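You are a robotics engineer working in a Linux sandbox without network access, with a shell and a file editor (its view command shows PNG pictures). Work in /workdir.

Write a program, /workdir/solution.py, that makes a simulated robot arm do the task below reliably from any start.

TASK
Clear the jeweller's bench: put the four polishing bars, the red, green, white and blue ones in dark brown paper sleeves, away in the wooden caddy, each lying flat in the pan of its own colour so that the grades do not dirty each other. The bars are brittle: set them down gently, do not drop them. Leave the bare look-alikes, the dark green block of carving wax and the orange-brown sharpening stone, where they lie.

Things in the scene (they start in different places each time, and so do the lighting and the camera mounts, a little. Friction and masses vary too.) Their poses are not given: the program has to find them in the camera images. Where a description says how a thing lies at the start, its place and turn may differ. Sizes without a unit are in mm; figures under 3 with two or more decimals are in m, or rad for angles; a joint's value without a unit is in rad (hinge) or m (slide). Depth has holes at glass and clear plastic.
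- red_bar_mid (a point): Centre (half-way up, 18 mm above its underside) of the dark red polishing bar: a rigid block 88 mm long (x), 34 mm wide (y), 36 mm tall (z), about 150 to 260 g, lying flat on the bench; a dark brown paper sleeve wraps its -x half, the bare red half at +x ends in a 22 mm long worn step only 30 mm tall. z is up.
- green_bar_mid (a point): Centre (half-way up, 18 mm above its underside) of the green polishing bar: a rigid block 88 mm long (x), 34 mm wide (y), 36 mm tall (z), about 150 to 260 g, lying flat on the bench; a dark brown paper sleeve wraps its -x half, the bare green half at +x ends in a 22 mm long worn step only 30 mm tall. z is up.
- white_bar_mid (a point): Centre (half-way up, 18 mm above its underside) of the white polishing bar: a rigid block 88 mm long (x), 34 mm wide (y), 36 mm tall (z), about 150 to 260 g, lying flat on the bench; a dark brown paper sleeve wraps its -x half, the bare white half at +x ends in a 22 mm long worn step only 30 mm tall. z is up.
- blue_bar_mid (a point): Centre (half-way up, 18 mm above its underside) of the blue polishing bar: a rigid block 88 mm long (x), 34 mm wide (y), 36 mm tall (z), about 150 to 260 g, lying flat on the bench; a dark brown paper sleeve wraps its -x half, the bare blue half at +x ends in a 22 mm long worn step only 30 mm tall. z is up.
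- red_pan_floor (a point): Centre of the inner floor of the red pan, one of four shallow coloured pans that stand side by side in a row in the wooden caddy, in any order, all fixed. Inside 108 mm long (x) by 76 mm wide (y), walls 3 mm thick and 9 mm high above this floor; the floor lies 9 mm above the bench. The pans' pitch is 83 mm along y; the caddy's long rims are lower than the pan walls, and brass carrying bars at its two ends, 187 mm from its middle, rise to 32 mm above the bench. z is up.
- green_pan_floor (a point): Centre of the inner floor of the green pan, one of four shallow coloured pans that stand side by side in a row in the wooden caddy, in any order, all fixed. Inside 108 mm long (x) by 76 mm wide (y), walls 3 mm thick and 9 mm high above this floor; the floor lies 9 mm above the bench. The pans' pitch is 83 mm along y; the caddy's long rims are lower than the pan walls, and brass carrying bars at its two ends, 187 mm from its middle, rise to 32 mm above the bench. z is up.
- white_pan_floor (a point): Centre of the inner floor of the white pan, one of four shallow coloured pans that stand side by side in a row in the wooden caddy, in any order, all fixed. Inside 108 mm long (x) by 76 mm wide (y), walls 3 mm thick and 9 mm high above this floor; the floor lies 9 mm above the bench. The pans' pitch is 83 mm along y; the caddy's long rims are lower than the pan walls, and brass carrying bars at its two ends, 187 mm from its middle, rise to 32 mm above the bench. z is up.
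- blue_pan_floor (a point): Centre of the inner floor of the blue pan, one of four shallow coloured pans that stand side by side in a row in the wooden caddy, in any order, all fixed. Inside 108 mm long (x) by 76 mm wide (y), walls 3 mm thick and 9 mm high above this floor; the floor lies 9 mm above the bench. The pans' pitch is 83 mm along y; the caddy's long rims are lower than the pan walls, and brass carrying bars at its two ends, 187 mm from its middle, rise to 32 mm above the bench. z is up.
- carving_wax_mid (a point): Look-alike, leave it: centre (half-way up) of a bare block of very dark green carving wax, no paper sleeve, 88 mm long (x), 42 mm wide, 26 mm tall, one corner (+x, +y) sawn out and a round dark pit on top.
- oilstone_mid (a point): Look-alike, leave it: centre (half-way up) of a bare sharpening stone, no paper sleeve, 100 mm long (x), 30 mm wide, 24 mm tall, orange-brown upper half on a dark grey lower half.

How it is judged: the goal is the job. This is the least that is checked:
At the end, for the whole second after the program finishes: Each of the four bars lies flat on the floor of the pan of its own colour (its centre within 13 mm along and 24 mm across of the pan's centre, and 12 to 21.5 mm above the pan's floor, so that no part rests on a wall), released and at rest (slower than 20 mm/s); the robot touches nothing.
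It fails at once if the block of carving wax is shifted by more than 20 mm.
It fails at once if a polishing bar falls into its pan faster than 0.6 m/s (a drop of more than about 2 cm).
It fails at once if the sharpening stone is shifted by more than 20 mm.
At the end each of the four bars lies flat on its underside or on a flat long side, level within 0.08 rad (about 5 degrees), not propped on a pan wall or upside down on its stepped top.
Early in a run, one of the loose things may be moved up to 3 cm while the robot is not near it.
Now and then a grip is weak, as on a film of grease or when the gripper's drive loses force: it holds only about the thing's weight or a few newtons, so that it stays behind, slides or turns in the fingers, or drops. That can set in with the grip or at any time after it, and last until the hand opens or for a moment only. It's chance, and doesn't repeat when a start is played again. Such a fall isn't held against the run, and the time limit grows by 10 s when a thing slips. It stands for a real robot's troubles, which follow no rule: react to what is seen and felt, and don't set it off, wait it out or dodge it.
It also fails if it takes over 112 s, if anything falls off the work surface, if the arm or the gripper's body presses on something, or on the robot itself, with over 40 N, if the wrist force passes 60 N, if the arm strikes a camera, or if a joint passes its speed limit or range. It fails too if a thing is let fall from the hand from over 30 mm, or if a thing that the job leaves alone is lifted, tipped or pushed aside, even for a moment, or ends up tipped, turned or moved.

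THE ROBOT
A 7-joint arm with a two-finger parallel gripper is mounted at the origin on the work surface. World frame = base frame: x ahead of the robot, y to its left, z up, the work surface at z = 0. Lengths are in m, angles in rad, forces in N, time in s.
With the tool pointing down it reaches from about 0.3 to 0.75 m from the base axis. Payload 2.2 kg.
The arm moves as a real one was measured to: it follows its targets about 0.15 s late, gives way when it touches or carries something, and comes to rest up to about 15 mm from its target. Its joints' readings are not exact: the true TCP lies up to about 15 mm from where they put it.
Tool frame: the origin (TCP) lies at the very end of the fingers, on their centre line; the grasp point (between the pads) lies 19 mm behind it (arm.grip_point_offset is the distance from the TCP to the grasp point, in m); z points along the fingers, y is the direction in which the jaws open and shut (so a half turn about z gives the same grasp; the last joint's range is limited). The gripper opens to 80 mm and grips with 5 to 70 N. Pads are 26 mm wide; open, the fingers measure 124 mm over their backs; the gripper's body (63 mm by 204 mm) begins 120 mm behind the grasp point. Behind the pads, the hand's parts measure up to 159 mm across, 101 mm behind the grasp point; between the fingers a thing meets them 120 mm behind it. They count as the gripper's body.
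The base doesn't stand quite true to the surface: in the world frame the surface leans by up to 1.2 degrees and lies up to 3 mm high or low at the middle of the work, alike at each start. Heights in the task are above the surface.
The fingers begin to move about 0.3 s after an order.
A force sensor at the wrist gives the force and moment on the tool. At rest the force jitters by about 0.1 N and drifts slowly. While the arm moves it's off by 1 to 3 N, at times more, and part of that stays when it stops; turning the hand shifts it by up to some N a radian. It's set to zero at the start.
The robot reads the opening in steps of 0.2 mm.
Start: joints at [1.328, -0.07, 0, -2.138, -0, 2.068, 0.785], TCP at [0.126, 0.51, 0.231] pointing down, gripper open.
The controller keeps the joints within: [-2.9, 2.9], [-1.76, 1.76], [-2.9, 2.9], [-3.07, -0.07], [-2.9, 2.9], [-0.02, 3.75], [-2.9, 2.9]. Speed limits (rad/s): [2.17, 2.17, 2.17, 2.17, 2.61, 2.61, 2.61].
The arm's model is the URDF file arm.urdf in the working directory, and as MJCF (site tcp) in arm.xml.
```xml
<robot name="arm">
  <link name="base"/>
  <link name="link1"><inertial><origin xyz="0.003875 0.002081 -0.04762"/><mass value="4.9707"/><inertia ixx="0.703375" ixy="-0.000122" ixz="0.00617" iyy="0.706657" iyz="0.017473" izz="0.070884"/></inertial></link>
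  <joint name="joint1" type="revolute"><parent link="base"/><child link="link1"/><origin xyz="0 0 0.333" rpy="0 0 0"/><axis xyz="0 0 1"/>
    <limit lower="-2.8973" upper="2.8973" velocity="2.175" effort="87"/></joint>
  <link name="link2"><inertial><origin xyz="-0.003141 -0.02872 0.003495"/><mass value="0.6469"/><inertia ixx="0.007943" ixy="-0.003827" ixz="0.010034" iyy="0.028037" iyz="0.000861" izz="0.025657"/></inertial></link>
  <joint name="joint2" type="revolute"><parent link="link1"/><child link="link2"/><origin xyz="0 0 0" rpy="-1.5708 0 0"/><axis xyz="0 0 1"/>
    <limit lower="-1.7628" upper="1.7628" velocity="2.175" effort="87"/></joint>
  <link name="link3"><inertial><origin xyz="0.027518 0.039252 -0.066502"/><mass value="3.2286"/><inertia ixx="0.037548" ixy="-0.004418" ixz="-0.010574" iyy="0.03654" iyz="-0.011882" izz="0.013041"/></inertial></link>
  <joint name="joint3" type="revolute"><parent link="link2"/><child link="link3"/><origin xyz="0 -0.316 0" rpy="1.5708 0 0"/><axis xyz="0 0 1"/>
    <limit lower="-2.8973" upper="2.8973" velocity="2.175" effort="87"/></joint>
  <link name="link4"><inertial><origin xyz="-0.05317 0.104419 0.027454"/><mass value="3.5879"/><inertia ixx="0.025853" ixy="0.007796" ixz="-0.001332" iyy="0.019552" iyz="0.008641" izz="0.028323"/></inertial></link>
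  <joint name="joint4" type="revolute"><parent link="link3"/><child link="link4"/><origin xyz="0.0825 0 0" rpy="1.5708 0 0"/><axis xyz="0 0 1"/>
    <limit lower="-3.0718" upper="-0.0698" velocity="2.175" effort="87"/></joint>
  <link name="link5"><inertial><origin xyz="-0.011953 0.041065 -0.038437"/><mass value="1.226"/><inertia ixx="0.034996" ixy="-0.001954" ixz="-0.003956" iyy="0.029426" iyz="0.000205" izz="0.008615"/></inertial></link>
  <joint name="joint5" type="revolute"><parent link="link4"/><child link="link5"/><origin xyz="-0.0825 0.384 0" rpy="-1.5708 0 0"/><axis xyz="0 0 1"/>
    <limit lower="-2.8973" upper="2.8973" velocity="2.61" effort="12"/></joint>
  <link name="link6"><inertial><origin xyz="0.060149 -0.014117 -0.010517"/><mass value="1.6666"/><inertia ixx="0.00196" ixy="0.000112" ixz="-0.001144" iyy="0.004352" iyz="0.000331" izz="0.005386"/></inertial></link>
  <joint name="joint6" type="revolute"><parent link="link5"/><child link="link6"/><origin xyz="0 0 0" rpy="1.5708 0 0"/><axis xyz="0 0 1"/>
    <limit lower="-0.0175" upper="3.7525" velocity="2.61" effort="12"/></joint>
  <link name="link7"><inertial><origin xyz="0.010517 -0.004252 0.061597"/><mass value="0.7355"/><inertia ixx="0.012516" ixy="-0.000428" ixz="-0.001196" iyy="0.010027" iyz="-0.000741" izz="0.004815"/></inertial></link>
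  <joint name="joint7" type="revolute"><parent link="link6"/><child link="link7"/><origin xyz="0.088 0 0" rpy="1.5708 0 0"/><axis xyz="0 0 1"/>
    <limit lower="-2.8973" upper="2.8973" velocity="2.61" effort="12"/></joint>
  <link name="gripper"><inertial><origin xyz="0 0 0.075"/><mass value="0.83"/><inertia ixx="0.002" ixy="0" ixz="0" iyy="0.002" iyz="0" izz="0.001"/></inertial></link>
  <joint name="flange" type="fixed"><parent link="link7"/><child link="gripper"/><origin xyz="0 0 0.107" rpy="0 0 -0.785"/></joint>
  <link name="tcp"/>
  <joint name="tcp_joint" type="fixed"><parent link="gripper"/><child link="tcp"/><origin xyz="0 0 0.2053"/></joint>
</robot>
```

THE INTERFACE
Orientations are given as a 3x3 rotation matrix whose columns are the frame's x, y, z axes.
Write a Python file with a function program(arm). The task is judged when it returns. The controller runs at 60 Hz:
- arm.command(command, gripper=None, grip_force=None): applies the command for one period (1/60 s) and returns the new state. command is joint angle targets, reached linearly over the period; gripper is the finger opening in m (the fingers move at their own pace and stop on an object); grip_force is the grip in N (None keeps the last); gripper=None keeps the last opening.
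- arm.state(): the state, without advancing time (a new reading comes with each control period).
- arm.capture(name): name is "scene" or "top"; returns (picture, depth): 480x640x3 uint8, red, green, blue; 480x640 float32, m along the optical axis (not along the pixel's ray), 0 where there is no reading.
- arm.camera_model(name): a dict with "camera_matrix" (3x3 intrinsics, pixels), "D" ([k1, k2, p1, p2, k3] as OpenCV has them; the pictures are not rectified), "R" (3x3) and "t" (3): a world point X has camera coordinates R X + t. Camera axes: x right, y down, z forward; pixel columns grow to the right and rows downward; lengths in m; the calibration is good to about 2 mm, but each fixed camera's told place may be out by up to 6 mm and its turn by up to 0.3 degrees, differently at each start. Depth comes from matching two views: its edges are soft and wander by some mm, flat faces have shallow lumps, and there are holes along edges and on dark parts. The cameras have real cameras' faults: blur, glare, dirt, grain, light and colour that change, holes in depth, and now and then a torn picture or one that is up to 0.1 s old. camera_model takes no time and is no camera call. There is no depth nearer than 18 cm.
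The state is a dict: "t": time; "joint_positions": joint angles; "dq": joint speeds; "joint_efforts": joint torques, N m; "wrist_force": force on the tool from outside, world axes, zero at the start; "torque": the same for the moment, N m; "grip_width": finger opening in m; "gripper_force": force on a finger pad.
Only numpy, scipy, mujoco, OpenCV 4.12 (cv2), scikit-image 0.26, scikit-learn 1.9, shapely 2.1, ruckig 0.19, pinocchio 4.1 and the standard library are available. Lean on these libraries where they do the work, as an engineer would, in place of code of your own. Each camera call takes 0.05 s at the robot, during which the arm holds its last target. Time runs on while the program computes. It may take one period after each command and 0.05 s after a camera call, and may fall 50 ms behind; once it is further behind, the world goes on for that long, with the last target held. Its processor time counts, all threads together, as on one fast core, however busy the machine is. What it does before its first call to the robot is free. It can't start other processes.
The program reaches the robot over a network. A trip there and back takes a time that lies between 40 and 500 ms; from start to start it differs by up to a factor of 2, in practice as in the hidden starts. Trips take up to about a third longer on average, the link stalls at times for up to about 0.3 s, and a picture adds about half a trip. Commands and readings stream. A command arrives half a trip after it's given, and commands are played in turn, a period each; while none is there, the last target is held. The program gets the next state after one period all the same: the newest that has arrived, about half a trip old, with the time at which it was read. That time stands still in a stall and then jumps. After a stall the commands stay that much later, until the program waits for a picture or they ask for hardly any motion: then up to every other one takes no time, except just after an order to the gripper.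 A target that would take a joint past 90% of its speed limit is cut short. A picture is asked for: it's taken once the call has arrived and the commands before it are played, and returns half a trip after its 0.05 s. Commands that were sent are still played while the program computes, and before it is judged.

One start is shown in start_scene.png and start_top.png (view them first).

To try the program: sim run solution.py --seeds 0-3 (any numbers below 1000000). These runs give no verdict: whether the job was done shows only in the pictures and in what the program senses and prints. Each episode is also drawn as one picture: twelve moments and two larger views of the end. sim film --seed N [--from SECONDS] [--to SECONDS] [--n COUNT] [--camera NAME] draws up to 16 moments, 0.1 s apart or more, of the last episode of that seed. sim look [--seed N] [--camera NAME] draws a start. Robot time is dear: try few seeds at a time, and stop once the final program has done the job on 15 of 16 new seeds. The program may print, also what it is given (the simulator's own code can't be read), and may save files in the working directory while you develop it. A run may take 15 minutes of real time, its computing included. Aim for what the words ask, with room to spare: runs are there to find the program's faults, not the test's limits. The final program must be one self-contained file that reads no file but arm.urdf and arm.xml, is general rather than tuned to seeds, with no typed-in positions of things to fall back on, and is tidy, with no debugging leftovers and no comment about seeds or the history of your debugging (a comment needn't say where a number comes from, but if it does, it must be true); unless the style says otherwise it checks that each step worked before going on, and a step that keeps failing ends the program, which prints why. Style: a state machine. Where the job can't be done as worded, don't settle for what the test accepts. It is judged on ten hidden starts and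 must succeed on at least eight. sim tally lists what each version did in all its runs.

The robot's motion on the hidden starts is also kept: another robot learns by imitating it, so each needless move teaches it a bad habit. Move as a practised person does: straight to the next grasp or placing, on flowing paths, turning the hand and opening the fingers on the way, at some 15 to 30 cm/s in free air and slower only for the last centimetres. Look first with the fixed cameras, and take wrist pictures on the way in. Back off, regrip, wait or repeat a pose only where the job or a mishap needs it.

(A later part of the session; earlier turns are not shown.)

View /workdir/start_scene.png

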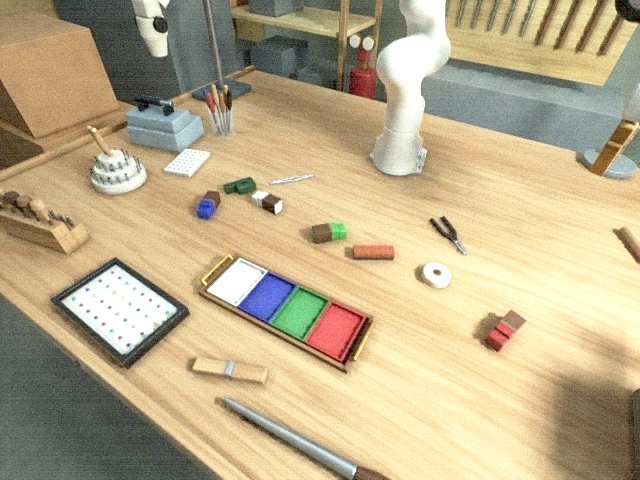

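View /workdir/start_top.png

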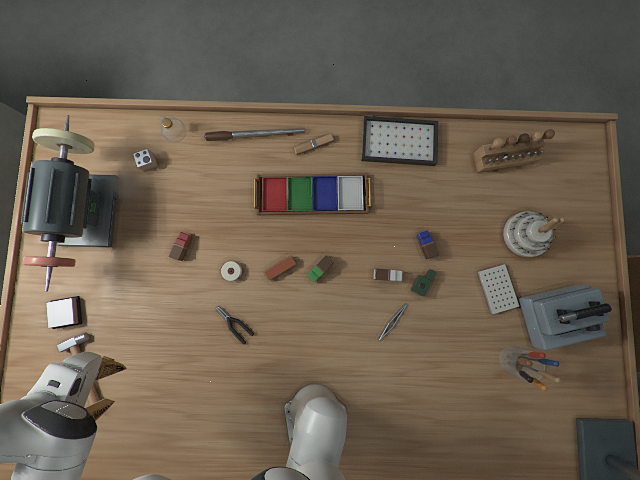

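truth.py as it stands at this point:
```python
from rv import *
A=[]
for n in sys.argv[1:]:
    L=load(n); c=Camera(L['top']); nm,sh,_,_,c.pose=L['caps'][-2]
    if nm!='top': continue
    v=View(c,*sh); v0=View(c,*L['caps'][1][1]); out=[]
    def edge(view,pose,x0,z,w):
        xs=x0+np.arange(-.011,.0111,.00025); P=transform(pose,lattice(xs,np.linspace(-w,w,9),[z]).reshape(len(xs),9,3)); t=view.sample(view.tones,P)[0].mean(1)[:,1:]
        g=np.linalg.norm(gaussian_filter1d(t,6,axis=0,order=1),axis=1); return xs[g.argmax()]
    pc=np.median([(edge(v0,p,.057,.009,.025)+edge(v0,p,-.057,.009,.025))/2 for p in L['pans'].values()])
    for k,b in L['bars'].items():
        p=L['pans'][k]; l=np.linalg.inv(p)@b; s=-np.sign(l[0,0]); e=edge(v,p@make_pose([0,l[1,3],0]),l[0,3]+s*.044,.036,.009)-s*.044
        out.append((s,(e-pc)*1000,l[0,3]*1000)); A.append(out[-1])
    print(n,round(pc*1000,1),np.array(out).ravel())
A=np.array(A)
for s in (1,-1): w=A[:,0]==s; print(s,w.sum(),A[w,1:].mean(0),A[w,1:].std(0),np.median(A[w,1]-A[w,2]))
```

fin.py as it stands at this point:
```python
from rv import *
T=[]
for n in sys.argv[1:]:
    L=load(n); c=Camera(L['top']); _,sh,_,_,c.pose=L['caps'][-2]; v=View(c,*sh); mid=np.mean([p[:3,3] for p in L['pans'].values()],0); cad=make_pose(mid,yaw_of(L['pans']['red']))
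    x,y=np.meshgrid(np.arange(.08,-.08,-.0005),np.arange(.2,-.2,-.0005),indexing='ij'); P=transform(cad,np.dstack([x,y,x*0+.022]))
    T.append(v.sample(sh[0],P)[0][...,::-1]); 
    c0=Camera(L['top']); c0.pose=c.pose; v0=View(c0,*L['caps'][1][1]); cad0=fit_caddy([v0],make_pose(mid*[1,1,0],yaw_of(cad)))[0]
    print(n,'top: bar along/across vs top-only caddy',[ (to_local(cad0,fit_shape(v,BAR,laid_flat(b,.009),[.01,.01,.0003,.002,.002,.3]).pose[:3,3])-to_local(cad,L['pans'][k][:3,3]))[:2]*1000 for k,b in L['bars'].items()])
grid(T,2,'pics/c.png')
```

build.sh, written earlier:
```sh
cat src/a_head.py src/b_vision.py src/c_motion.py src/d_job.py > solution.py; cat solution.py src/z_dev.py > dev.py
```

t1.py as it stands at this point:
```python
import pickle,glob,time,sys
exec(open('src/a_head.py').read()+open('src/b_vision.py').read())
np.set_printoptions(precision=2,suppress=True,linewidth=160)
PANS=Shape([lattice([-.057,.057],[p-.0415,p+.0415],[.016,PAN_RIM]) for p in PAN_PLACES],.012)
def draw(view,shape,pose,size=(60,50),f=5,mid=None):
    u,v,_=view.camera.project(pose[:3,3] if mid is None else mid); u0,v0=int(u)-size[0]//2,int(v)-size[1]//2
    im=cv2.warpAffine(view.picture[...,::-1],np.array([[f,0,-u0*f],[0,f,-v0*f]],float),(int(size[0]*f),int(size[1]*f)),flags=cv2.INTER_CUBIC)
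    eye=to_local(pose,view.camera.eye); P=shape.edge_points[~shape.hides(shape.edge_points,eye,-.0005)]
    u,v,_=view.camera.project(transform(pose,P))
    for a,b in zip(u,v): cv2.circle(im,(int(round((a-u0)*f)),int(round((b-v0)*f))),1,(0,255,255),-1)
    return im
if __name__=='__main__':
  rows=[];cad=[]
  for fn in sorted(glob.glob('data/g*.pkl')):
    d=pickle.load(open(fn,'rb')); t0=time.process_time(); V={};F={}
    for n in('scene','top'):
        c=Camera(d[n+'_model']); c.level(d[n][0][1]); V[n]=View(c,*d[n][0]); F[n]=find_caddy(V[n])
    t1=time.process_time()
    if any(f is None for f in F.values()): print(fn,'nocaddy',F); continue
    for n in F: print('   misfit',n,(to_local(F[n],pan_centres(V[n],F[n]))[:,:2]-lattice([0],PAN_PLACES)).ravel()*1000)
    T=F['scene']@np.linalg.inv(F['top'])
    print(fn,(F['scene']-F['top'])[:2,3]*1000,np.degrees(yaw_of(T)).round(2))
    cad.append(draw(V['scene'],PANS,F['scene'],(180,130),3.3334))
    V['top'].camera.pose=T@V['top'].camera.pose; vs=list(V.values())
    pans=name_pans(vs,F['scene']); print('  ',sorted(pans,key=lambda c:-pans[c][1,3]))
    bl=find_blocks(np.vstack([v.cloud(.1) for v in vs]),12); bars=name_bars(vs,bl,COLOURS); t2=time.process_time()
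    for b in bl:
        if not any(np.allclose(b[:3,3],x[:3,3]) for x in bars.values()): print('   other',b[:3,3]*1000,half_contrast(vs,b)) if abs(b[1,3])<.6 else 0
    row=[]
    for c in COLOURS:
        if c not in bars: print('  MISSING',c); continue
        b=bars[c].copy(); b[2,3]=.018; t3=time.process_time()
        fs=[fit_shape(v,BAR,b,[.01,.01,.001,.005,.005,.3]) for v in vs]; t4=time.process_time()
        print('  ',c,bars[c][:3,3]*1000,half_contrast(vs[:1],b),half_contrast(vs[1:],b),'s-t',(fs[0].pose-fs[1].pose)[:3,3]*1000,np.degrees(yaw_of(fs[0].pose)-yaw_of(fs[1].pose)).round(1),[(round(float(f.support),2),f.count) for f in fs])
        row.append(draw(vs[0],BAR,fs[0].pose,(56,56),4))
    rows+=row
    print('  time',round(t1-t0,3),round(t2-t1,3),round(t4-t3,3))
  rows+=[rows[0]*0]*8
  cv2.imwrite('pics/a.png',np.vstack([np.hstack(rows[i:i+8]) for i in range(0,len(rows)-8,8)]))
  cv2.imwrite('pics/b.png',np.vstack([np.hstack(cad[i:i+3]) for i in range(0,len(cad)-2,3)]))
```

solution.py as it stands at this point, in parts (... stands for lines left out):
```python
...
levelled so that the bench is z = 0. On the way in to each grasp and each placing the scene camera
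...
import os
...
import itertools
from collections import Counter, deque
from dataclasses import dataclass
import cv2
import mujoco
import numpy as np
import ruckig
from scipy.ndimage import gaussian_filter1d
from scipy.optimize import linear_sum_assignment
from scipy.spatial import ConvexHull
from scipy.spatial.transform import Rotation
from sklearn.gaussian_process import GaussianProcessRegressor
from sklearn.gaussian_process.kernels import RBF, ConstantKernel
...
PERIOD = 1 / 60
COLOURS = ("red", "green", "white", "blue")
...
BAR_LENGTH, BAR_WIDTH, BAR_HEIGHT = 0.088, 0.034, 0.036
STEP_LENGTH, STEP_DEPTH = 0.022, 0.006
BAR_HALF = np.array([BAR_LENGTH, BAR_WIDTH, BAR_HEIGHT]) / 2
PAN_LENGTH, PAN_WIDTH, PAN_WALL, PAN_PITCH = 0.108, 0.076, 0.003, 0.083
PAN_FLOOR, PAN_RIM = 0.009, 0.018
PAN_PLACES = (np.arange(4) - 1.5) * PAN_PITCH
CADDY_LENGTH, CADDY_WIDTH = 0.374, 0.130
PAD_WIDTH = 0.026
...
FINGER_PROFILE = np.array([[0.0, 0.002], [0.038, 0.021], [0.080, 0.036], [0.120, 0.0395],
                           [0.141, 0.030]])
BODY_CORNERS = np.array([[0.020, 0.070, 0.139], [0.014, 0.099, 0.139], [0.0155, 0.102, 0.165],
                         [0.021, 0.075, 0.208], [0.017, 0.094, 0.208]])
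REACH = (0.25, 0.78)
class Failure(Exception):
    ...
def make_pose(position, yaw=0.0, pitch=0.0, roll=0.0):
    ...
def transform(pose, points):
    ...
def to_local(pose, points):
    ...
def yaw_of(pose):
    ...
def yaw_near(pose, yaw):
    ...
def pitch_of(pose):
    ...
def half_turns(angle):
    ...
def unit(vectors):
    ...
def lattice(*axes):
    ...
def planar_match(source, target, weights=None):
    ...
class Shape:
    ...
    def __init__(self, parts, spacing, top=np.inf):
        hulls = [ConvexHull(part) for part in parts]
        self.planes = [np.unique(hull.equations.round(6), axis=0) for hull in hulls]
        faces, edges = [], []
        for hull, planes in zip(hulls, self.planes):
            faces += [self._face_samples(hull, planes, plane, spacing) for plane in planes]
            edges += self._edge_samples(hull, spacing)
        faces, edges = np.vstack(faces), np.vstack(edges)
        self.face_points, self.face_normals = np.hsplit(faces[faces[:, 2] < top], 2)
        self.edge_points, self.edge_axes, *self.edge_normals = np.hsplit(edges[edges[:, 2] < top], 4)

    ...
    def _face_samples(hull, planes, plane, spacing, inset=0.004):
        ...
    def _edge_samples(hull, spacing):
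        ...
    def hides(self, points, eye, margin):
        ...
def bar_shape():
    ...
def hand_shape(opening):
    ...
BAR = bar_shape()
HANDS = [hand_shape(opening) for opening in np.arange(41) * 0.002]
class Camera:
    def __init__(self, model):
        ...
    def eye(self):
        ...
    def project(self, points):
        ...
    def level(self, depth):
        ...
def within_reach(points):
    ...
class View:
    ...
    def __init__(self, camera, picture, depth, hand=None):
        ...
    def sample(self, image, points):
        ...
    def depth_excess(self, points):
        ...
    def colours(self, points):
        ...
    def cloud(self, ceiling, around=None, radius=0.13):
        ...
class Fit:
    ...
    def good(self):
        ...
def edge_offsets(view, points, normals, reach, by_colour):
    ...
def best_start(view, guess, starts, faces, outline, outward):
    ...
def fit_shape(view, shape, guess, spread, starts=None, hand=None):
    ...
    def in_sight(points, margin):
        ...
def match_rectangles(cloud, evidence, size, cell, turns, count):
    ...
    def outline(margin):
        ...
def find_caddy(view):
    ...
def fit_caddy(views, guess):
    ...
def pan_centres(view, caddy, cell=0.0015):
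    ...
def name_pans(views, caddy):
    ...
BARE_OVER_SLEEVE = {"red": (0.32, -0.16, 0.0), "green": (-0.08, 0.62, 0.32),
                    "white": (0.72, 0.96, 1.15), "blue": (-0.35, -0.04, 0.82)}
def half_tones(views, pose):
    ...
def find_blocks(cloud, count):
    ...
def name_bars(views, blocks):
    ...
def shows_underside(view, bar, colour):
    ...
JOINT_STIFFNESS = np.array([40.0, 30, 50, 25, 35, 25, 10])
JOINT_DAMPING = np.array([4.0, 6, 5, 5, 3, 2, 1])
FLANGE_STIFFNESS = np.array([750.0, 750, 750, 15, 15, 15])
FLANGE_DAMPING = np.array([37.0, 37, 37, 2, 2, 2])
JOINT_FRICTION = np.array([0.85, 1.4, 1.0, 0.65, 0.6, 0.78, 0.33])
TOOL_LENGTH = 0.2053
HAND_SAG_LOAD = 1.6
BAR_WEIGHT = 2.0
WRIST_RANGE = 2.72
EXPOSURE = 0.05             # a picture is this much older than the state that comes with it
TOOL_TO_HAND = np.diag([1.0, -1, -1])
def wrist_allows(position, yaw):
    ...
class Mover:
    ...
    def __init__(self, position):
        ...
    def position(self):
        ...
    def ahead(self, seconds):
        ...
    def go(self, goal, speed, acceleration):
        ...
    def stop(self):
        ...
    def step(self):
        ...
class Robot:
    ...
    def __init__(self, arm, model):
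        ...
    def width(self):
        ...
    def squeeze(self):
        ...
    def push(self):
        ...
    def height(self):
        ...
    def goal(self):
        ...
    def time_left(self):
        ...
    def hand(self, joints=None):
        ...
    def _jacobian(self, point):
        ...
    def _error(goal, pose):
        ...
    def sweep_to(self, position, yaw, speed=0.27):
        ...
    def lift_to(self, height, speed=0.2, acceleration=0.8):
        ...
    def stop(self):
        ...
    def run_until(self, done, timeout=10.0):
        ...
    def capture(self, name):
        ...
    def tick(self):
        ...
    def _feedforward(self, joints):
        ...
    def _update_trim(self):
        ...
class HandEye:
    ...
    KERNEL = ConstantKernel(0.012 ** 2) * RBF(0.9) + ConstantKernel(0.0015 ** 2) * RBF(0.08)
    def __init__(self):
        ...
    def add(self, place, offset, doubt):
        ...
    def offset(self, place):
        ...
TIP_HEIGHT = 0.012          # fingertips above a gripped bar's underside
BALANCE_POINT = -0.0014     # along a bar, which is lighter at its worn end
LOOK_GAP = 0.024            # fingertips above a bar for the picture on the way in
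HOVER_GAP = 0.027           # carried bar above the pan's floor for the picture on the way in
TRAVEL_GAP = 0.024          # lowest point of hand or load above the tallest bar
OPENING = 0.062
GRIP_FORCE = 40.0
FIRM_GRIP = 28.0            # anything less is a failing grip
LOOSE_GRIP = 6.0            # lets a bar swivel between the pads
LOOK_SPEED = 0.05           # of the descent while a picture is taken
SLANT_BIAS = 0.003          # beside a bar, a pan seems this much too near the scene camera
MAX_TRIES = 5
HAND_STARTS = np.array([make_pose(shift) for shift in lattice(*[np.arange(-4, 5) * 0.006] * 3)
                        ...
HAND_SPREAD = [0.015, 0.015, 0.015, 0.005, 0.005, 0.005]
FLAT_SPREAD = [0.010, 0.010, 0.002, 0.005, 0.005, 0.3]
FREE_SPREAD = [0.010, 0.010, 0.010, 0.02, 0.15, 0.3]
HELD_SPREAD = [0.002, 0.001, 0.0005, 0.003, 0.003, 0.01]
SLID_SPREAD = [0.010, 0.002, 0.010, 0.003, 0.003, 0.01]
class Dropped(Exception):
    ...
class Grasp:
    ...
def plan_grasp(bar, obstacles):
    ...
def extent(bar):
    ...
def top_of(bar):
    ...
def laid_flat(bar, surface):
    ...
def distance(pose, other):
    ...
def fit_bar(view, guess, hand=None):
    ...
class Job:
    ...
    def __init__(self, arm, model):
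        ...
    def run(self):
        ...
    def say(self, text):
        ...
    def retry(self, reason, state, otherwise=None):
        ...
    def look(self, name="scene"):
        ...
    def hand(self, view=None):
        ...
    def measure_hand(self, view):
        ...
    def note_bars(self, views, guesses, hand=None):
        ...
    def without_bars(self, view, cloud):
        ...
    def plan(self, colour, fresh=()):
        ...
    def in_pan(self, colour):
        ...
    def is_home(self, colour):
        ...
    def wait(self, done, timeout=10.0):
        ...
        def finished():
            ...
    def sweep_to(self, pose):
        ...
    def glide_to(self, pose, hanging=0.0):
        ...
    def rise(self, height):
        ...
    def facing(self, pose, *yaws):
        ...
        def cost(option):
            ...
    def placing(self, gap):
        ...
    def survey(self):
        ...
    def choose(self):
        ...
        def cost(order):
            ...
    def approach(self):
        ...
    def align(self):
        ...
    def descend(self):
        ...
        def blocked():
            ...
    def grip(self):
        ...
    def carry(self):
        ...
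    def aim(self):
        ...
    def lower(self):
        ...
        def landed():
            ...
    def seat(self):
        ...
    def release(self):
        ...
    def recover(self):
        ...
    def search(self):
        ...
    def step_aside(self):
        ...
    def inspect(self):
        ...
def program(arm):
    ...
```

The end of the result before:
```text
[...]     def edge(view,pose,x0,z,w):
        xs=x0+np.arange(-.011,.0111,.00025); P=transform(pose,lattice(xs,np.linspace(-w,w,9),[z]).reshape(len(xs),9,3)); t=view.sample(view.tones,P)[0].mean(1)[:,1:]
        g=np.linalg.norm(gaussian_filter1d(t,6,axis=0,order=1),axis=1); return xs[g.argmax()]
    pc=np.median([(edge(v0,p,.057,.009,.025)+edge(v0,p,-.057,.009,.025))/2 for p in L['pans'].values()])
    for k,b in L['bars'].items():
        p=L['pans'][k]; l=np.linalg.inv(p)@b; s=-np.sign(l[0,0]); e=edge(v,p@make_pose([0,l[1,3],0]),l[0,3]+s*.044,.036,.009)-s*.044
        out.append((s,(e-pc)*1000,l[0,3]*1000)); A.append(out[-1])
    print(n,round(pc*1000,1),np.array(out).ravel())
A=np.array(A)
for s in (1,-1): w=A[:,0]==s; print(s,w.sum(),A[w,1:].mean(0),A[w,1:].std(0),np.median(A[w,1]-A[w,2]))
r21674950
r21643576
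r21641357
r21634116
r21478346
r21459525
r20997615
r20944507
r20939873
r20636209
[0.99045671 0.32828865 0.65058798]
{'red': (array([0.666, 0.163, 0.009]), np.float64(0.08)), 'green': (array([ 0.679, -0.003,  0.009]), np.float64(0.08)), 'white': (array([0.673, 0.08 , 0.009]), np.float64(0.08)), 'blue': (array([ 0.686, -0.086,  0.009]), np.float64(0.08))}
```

```bash
cd /workdir && python - <<'E'
import ast,re,collections
s=open('solution.py').read(); t=ast.parse(s)
names=set()
for n in ast.walk(t):
    if isinstance(n,(ast.FunctionDef,ast.ClassDef)): names.add(n.name)
    elif isinstance(n,ast.Name) and isinstance(n.ctx,ast.Store): names.add(n.id)
    elif isinstance(n,ast.Attribute) and isinstance(n.ctx,ast.Store): names.add(n.attr)
    elif isinstance(n,ast.alias): names.add((n.asname or n.name))
    elif isinstance(n,ast.arg): names.add(n.arg)
for x in sorted(names):
    if len(re.findall(r'\b'+re.escape(x)+r'\b',s))<2: print('once',x)
for i,l in enumerate(s.split('\n'),1):
    if len(l)>100: print(i,len(l))
print(len(s.split('\n')))
E
sim run dev.py --seeds 40-43
```

```text
once max_velocity
once program
once synchronization
once target_position
117 101
1277
seed 40: ran (31.9 s, 0.22 s of it while the program computed)
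  peaks (forces smoothed over 0.04 s; joint_speed as a share of its limit): {'wrist_N': 6.28, 'joint_speed': 0.6}
  printed:
      2.7 s  blue: the bar has moved by 24 mm
      7.6 s  blue: set down
     15.3 s  white: set down
     21.2 s  red: set down
     27.3 s  green: set down
     28.2 s  red: in its pan: -0.6 mm along, +0.1 across, 16.7 up, 8.9 clear of the walls
     28.2 s  green: in its pan: -0.4 mm along, -0.1 across, 18.7 up, 8.4 clear of the walls
     28.2 s  white: in its pan: -3.8 mm along, +0.3 across, 17.1 up, 5.2 clear of the walls
     28.2 s  blue: in its pan: -0.4 mm along, +1.6 across, 17.7 up, 8.8 clear of the walls
    data/r22054261
seed 41: ran (34.84 s, 0.25 s of it while the program computed)
  peaks (forces smoothed over 0.04 s; joint_speed as a share of its limit): {'wrist_N': 6.8, 'joint_speed': 0.71}
  printed:
      4.2 s  white: the bar slipped out of the fingers
     10.2 s  white: set down
     16.6 s  blue: set down
     22.8 s  red: set down
     24.8 s  green: the fingers were not seen clearly
     24.9 s  green: the bar has moved by 27 mm
     29.9 s  green: set down
     30.9 s  red: in its pan: -0.0 mm along, +0.8 across, 18.4 up, 9.4 clear of the walls
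     30.9 s  green: in its pan: +0.5 mm along, +0.5 across, 17.3 up, 9.2 clear of the walls
     30.9 s  white: in its pan: +1.2 mm along, +1.0 across, 17.5 up, 8.2 clear of the walls
     30.9 s  blue: in its pan: +0.1 mm along, +2.9 across, 17.9 up, 9.2 clear of the walls
    data/r22094494
seed 42: ran (32.0 s, 0.22 s of it while the program computed)
  peaks (forces smoothed over 0.04 s; joint_speed as a share of its limit): {'wrist_N': 6.25, 'joint_speed': 0.66}
  printed:
      7.2 s  white: set down
      9.1 s  green: the bar has moved by 28 mm
     13.6 s  green: set down
     20.0 s  blue: set down
     27.0 s  red: set down
     27.9 s  red: in its pan: -1.8 mm along, +1.8 across, 18.7 up, 7.3 clear of the walls
     27.9 s  green: in its pan: +0.7 mm along, +0.6 across, 17.9 up, 8.3 clear of the walls
     27.9 s  white: in its pan: +0.9 mm along, +0.0 across, 17.0 up, 8.4 clear of the walls
     27.9 s  blue: in its pan: +3.1 mm along, +2.2 across, 17.1 up, 6.5 clear of the walls
    data/r22061270
seed 43: ran (30.33 s, 0.2 s of it while the program computed)
  peaks (forces smoothed over 0.04 s; joint_speed as a share of its limit): {'wrist_N': 6.21, 'joint_speed': 0.53}
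  printed:
      2.5 s  red: the bar has moved by 19 mm
      7.3 s  red: set down
     14.5 s  white: set down
     20.2 s  blue: set down
     25.9 s  green: set down
     26.9 s  red: in its pan: +0.2 mm along, +0.6 across, 17.9 up, 9.2 clear of the walls
     26.9 s  green: in its pan: +1.4 mm along, +0.6 across, 17.4 up, 8.4 clear of the walls
     26.9 s  white: in its pan: +0.8 mm along, +0.9 across, 16.2 up, 8.4 clear of the walls
     26.9 s  blue: in its pan: +1.0 mm along, +2.3 across, 18.1 up, 8.2 clear of the walls
    data/r22048536
seed 40 drawn, picture: /workdir/pics/film_35_40.png
seed 41 drawn, picture: /workdir/pics/film_35_41.png
seed 42 drawn, picture: /workdir/pics/film_35_42.png
seed 43 drawn, picture: /workdir/pics/film_35_43.png
4 run
```

```bash
cd /workdir && python truth.py data/r22054261 data/r22094494 data/r22061270 data/r22048536; python fin.py data/r22054261 data/r22094494 data/r22061270 data/r22048536; cat rv.py; python rv.py data/r22094494 22 27
```

View /workdir/pics/film_35_41.png

```text
data/r22054261 1.2 [-1.  -3.8 -3.8  1.  -1.5 -0.6 -1.   0.4 -0.4 -1.   1.9 -0.4]
data/r22094494 1.6 [-1.  -0.3  0.5 -1.  -1.2  1.2  1.   5.7  0.1  1.  -1.1 -0. ]
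data/r22061270 2.4 [-1.   3.7  3.1 -1.   1.6  0.7  1.  -1.  -1.8  1.   6.3  0.9]
data/r22048536 1.5 [-1.  -0.9  1.4 -1.  -1.3  0.2 -1.   0.2  1.  -1.  -6.4  0.8]
1 5 [ 1.7 -0.3] [3.5 0.9] 0.8750000000000078
-1 11 [-0.6  0.4] [2.6 1.6] -0.7499999999999938
data/r22054261 top: bar along/across vs top-only caddy [array([-5.1, -0.7]), array([-1.4, -1.1]), array([-1.5, -1.3]), array([ 0.5, -0.9])]
data/r22094494 top: bar along/across vs top-only caddy [array([-1.3, -1.6]), array([-2.7, -0.8]), array([-0.9,  1.6]), array([-0.8,  0.4])]
data/r22061270 top: bar along/across vs top-only caddy [array([5.3, 0.2]), array([ 2.2, -1.8]), array([-1.1,  0.5]), array([ 2.5, -0.6])]
data/r22048536 top: bar along/across vs top-only caddy [array([-1.1, -0.9]), array([-0.8, -0.3]), array([-0.2,  0.5]), array([4.2, 0. ])]
from t4 import *
import an,sys
def load(n):
    L=pickle.load(open(n+'/log.pkl','rb')); L['caps']=sum([pickle.load(open(f,'rb')) for f in sorted(glob.glob(n+'/caps*'))],[]); return L
if __name__=='__main__':
    L=load(sys.argv[1]); t0,t1=float(sys.argv[2]),float(sys.argv[3]); an.plot(L,t0,t1); T=[]
    for s in L['states']:
        if t0<=s[2]<=t1: print(s[0],round(s[2],2),s[3],np.array(s[4])*1000 if s[0]=='grip' else '',desc(s[5]) if s[5] is not None else '')
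    for k,cp,kind,g,p,sup,cnt,mis in L['fits']:
        n,sh,st,*_=L['caps'][k]
        if not t0<=st['t']<=t1 or k<2: continue
        if np.allclose(cp,L['caps'][3][4]) and n=='top': n,sh=L['caps'][k-1][:2]
        c=Camera(L[n]); c.pose=cp; v=View(c,*sh); h=an.fk(st['joint_positions'])
        print('  ',k,round(st['t'],2),kind,desc(p),(p-h)[:3,3]*1000,round(sup,2),cnt,round(mis,2))
        if kind=='bar': im=draw(v,BAR,p,(72,64),4); cv2.putText(im,f"{k} {st['t']:.1f} {sup:.2f}",(2,14),0,.5,(255,255,255)); T.append(im)
    grid(T,6)
release 22.31 red  [-2.6  0.   5.9  0.   0.1  0. ]
choose 22.77 red  
approach 22.77 green  
align 24.56 green  
align 24.8 green  
descend 24.92 green  
grip 25.8 green [62. 14.] 
carry 26.1 green  [ 0.8 -0.2  4.5  0.  -0.1  0. ]
   11 22.52 16 [640.6  97.1  17.9   5.8   0.1   0.1] [-7.   1.8 -2.4] 0.92 156 0.21
   11 22.52 bar [638.   96.8  27.    5.9  -0.    0. ] [-9.6  1.5  6.6] 1.0 43 0.09
   12 24.68 31 [618.5 294.1  58.5 -74.1   0.2  -0.3] [-6.8  0.  -2.5] 0.85 13 0.15
   13 24.92 31 [619.7 294.6  48.8 -74.1   0.2  -0.2] [-6.7  0.  -7.6] 0.91 11 0.17
   13 24.92 bar [629.1 288.   17.6 -69.6   0.   -0. ] [  2.8  -6.6 -38.8] 0.24 25 0.16
   13 24.92 bar [646.2 291.6  17.6 -73.3   0.   -0. ] [ 19.8  -3.1 -38.9] 0.95 91 0.11
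```

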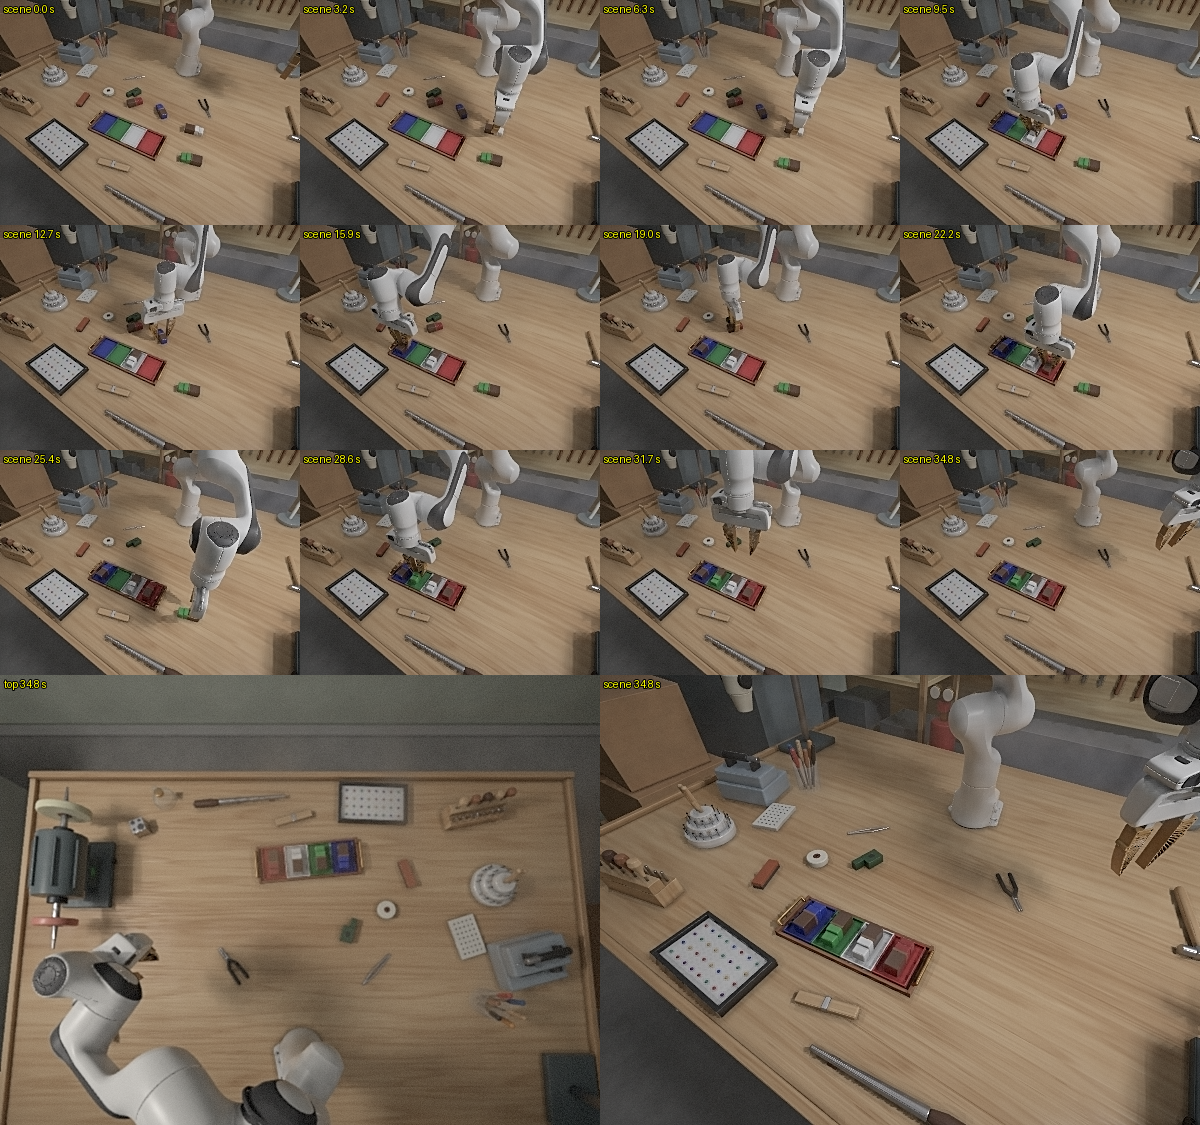

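```bash
cd /workdir && python - <<'E'
p='src/a_head.py'; s=open(p).read()
old="""        faces, edges = np.vstack(faces), np.vstack(edges)
        self.face_points, self.face_normals = np.hsplit(faces[faces[:, 2] < top], 2)
        self.edge_points, self.edge_axes, *self.edge_normals = np.hsplit(edges[edges[:, 2] < top], 4)
"""
new="""        faces, edges = (rows[rows[:, 2] < top] for rows in (np.vstack(faces), np.vstack(edges)))
        self.face_points, self.face_normals = np.hsplit(faces, 2)
        self.edge_points, self.edge_axes, *self.edge_normals = np.hsplit(edges, 4)
"""
assert old in s; open(p,'w').write(s.replace(old,new))
p='src/d_job.py'; s=open(p).read(); open(p,'w').write(s.rstrip('\n')+'\n')
p='src/z_dev.py'; s=open(p).read(); open(p,'w').write('\n\n'+s.lstrip('\n'))
E
sh build.sh; awk 'length>100' solution.py; tail -c 200 solution.py; grep -n -B3 '^# ---' solution.py; grep -n '#' solution.py | grep -v -- '-----'; sim run solution.py --seeds 100-103
```

```text
f program(arm):
    job = Job(arm, mujoco.MjModel.from_xml_path("arm.xml"))
    try:
        job.run()
    except Failure as failure:
        job.robot.stop()
        job.say(f"giving up: {failure}")
50-    """The job cannot go on; the message says why."""
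51-
52-
53:# ---------------------------------------------------------------------------------- geometry
--
174-HANDS = [hand_shape(opening) for opening in np.arange(41) * 0.002]
175-
176-
177:# ------------------------------------------------------------------------------------ vision
--
522-    return tones.any() and abs((tones[0] - tones[1]) @ usual) < 0.2 * usual @ usual
523-
524-
525:# ------------------------------------------------------------------------------------ motion
--
749-        return self.field.predict([place[:2]])[0] if self.places else np.zeros(3)
750-
751-
752:# --------------------------------------------------------------------------------------- job
32:# Sizes, m.
41:# Height above the tips and thickness of a finger; corners of one quarter of the gripper's body.
267:    support: float = 0.0    # share of the face samples in view that the depth confirms
268:    count: int = 0          # number of those samples
269:    misfit: float = 1.0     # how ill faces and edges agree with the picture, 0 to 1
457:# Logarithm of a bar's bare colour over that of its sleeve (red, green, blue).
527:# The arm behaves as springs and dampers at its joints and at its flange, with dry friction.
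537:EXPOSURE = 0.05             # a picture is this much older than the state that comes with it
689:            # Damped least squares; the seventh equation keeps joint 3 at zero.
754:TIP_HEIGHT = 0.012          # fingertips above a gripped bar's underside
755:BALANCE_POINT = -0.0014     # along a bar, which is lighter at its worn end
756:LOOK_GAP = 0.024            # fingertips above a bar for the picture on the way in
757:HOVER_GAP = 0.027           # carried bar above the pan's floor for the picture on the way in
758:TRAVEL_GAP = 0.024          # lowest point of hand or load above the tallest bar
761:FIRM_GRIP = 28.0            # anything less is a failing grip
762:LOOSE_GRIP = 6.0            # lets a bar swivel between the pads
763:LOOK_SPEED = 0.05           # of the descent while a picture is taken
764:SLANT_BIAS = 0.003          # beside a bar, a pan seems this much too near the scene camera
770:# The doubt in a guessed pose: three shifts and three turns.
784:    pose: np.ndarray    # of the hand
786:    room: float         # least gap between the open fingers and anything else
843:        self.colour = None          # the bar being worked on
845:        self.held = None            # that bar's pose in the hand
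868:    # Seeing.
928:    # Moving.
989:    # States.
1111:        # Closing centres the bar between the fingers and squares it to them.
1229:            # A bar that shows no sleeve is known by being the one block left over.
seed 100: ran (30.87 s, 0.17 s of it while the program computed)
  peaks (forces smoothed over 0.04 s; joint_speed as a share of its limit): {'wrist_N': 5.98, 'joint_speed': 0.69}
  printed:
      7.0 s  green: set down
      9.4 s  white: the bar has moved by 23 mm
     14.0 s  white: set down
     20.8 s  blue: set down
     28.5 s  red: set down
     29.6 s  red: in its pan: +3.4 mm along, +0.3 across, 17.8 up, 4.5 clear of the walls
     29.6 s  green: in its pan: +3.0 mm along, +0.5 across, 17.9 up, 6.2 clear of the walls
     29.6 s  white: in its pan: +0.9 mm along, +0.8 across, 18.3 up, 8.3 clear of the walls
     29.6 s  blue: in its pan: +2.1 mm along, +0.6 across, 19.4 up, 6.4 clear of the walls
seed 101: ran (33.1 s, 0.19 s of it while the program computed)
  peaks (forces smoothed over 0.04 s; joint_speed as a share of its limit): {'wrist_N': 6.27, 'joint_speed': 0.68}
  printed:
      8.3 s  white: set down
     10.6 s  green: the bar has moved by 28 mm
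     15.7 s  green: set down
     19.1 s  red: the bar slipped out of the fingers
     24.9 s  red: set down
     30.8 s  blue: set down
     31.8 s  red: in its pan: +1.8 mm along, +2.7 across, 16.7 up, 7.3 clear of the walls
     31.8 s  green: in its pan: +1.7 mm along, +2.9 across, 17.4 up, 7.5 clear of the walls
     31.8 s  white: in its pan: +0.3 mm along, +2.0 across, 17.2 up, 8.7 clear of the walls
     31.8 s  blue: in its pan: +2.8 mm along, +1.6 across, 17.2 up, 5.9 clear of the walls
seed 102: ran (28.76 s, 0.2 s of it while the program computed)
  peaks (forces smoothed over 0.04 s; joint_speed as a share of its limit): {'wrist_N': 5.96, 'joint_speed': 0.56}
  printed:
      7.3 s  white: set down
     13.1 s  blue: set down
     15.4 s  red: the bar has moved by 20 mm
     20.8 s  red: set down
     26.5 s  green: set down
     27.4 s  red: in its pan: +1.8 mm along, +1.3 across, 17.5 up, 7.4 clear of the walls
     27.4 s  green: in its pan: +0.8 mm along, +0.8 across, 17.5 up, 8.8 clear of the walls
     27.4 s  white: in its pan: +1.4 mm along, +1.0 across, 17.1 up, 7.5 clear of the walls
     27.4 s  blue: in its pan: +0.1 mm along, +0.8 across, 16.0 up, 8.5 clear of the walls
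seed 103: ran (36.72 s, 0.16 s of it while the program computed)
  peaks (forces smoothed over 0.04 s; joint_speed as a share of its limit): {'wrist_N': 6.16, 'joint_speed': 0.61}
  printed:
      7.6 s  red: set down
      9.7 s  blue: the bar has moved by 27 mm
     15.4 s  blue: set down
     18.8 s  green: the bar slipped out of the fingers
     24.7 s  green: set down
     28.2 s  white: the bar slipped out of the fingers
     34.4 s  white: set down
     35.4 s  red: in its pan: +1.2 mm along, +1.7 across, 17.9 up, 8.4 clear of the walls
     35.4 s  green: in its pan: +3.5 mm along, +3.1 across, 19.2 up, 5.8 clear of the walls
     35.4 s  white: in its pan: +1.9 mm along, +2.0 across, 17.9 up, 7.3 clear of the walls
     35.4 s  blue: in its pan: -0.1 mm along, +1.4 across, 19.1 up, 9.0 clear of the walls
seed 100 drawn, picture: /workdir/pics/film_39_100.png
seed 101 drawn, picture: /workdir/pics/film_39_101.png
seed 102 drawn, picture: /workdir/pics/film_39_102.png
seed 103 drawn, picture: /workdir/pics/film_39_103.png
4 run
```

View /workdir/pics/film_39_100.png

View /workdir/pics/film_39_101.png

View /workdir/pics/film_39_102.png

View /workdir/pics/film_39_103.png

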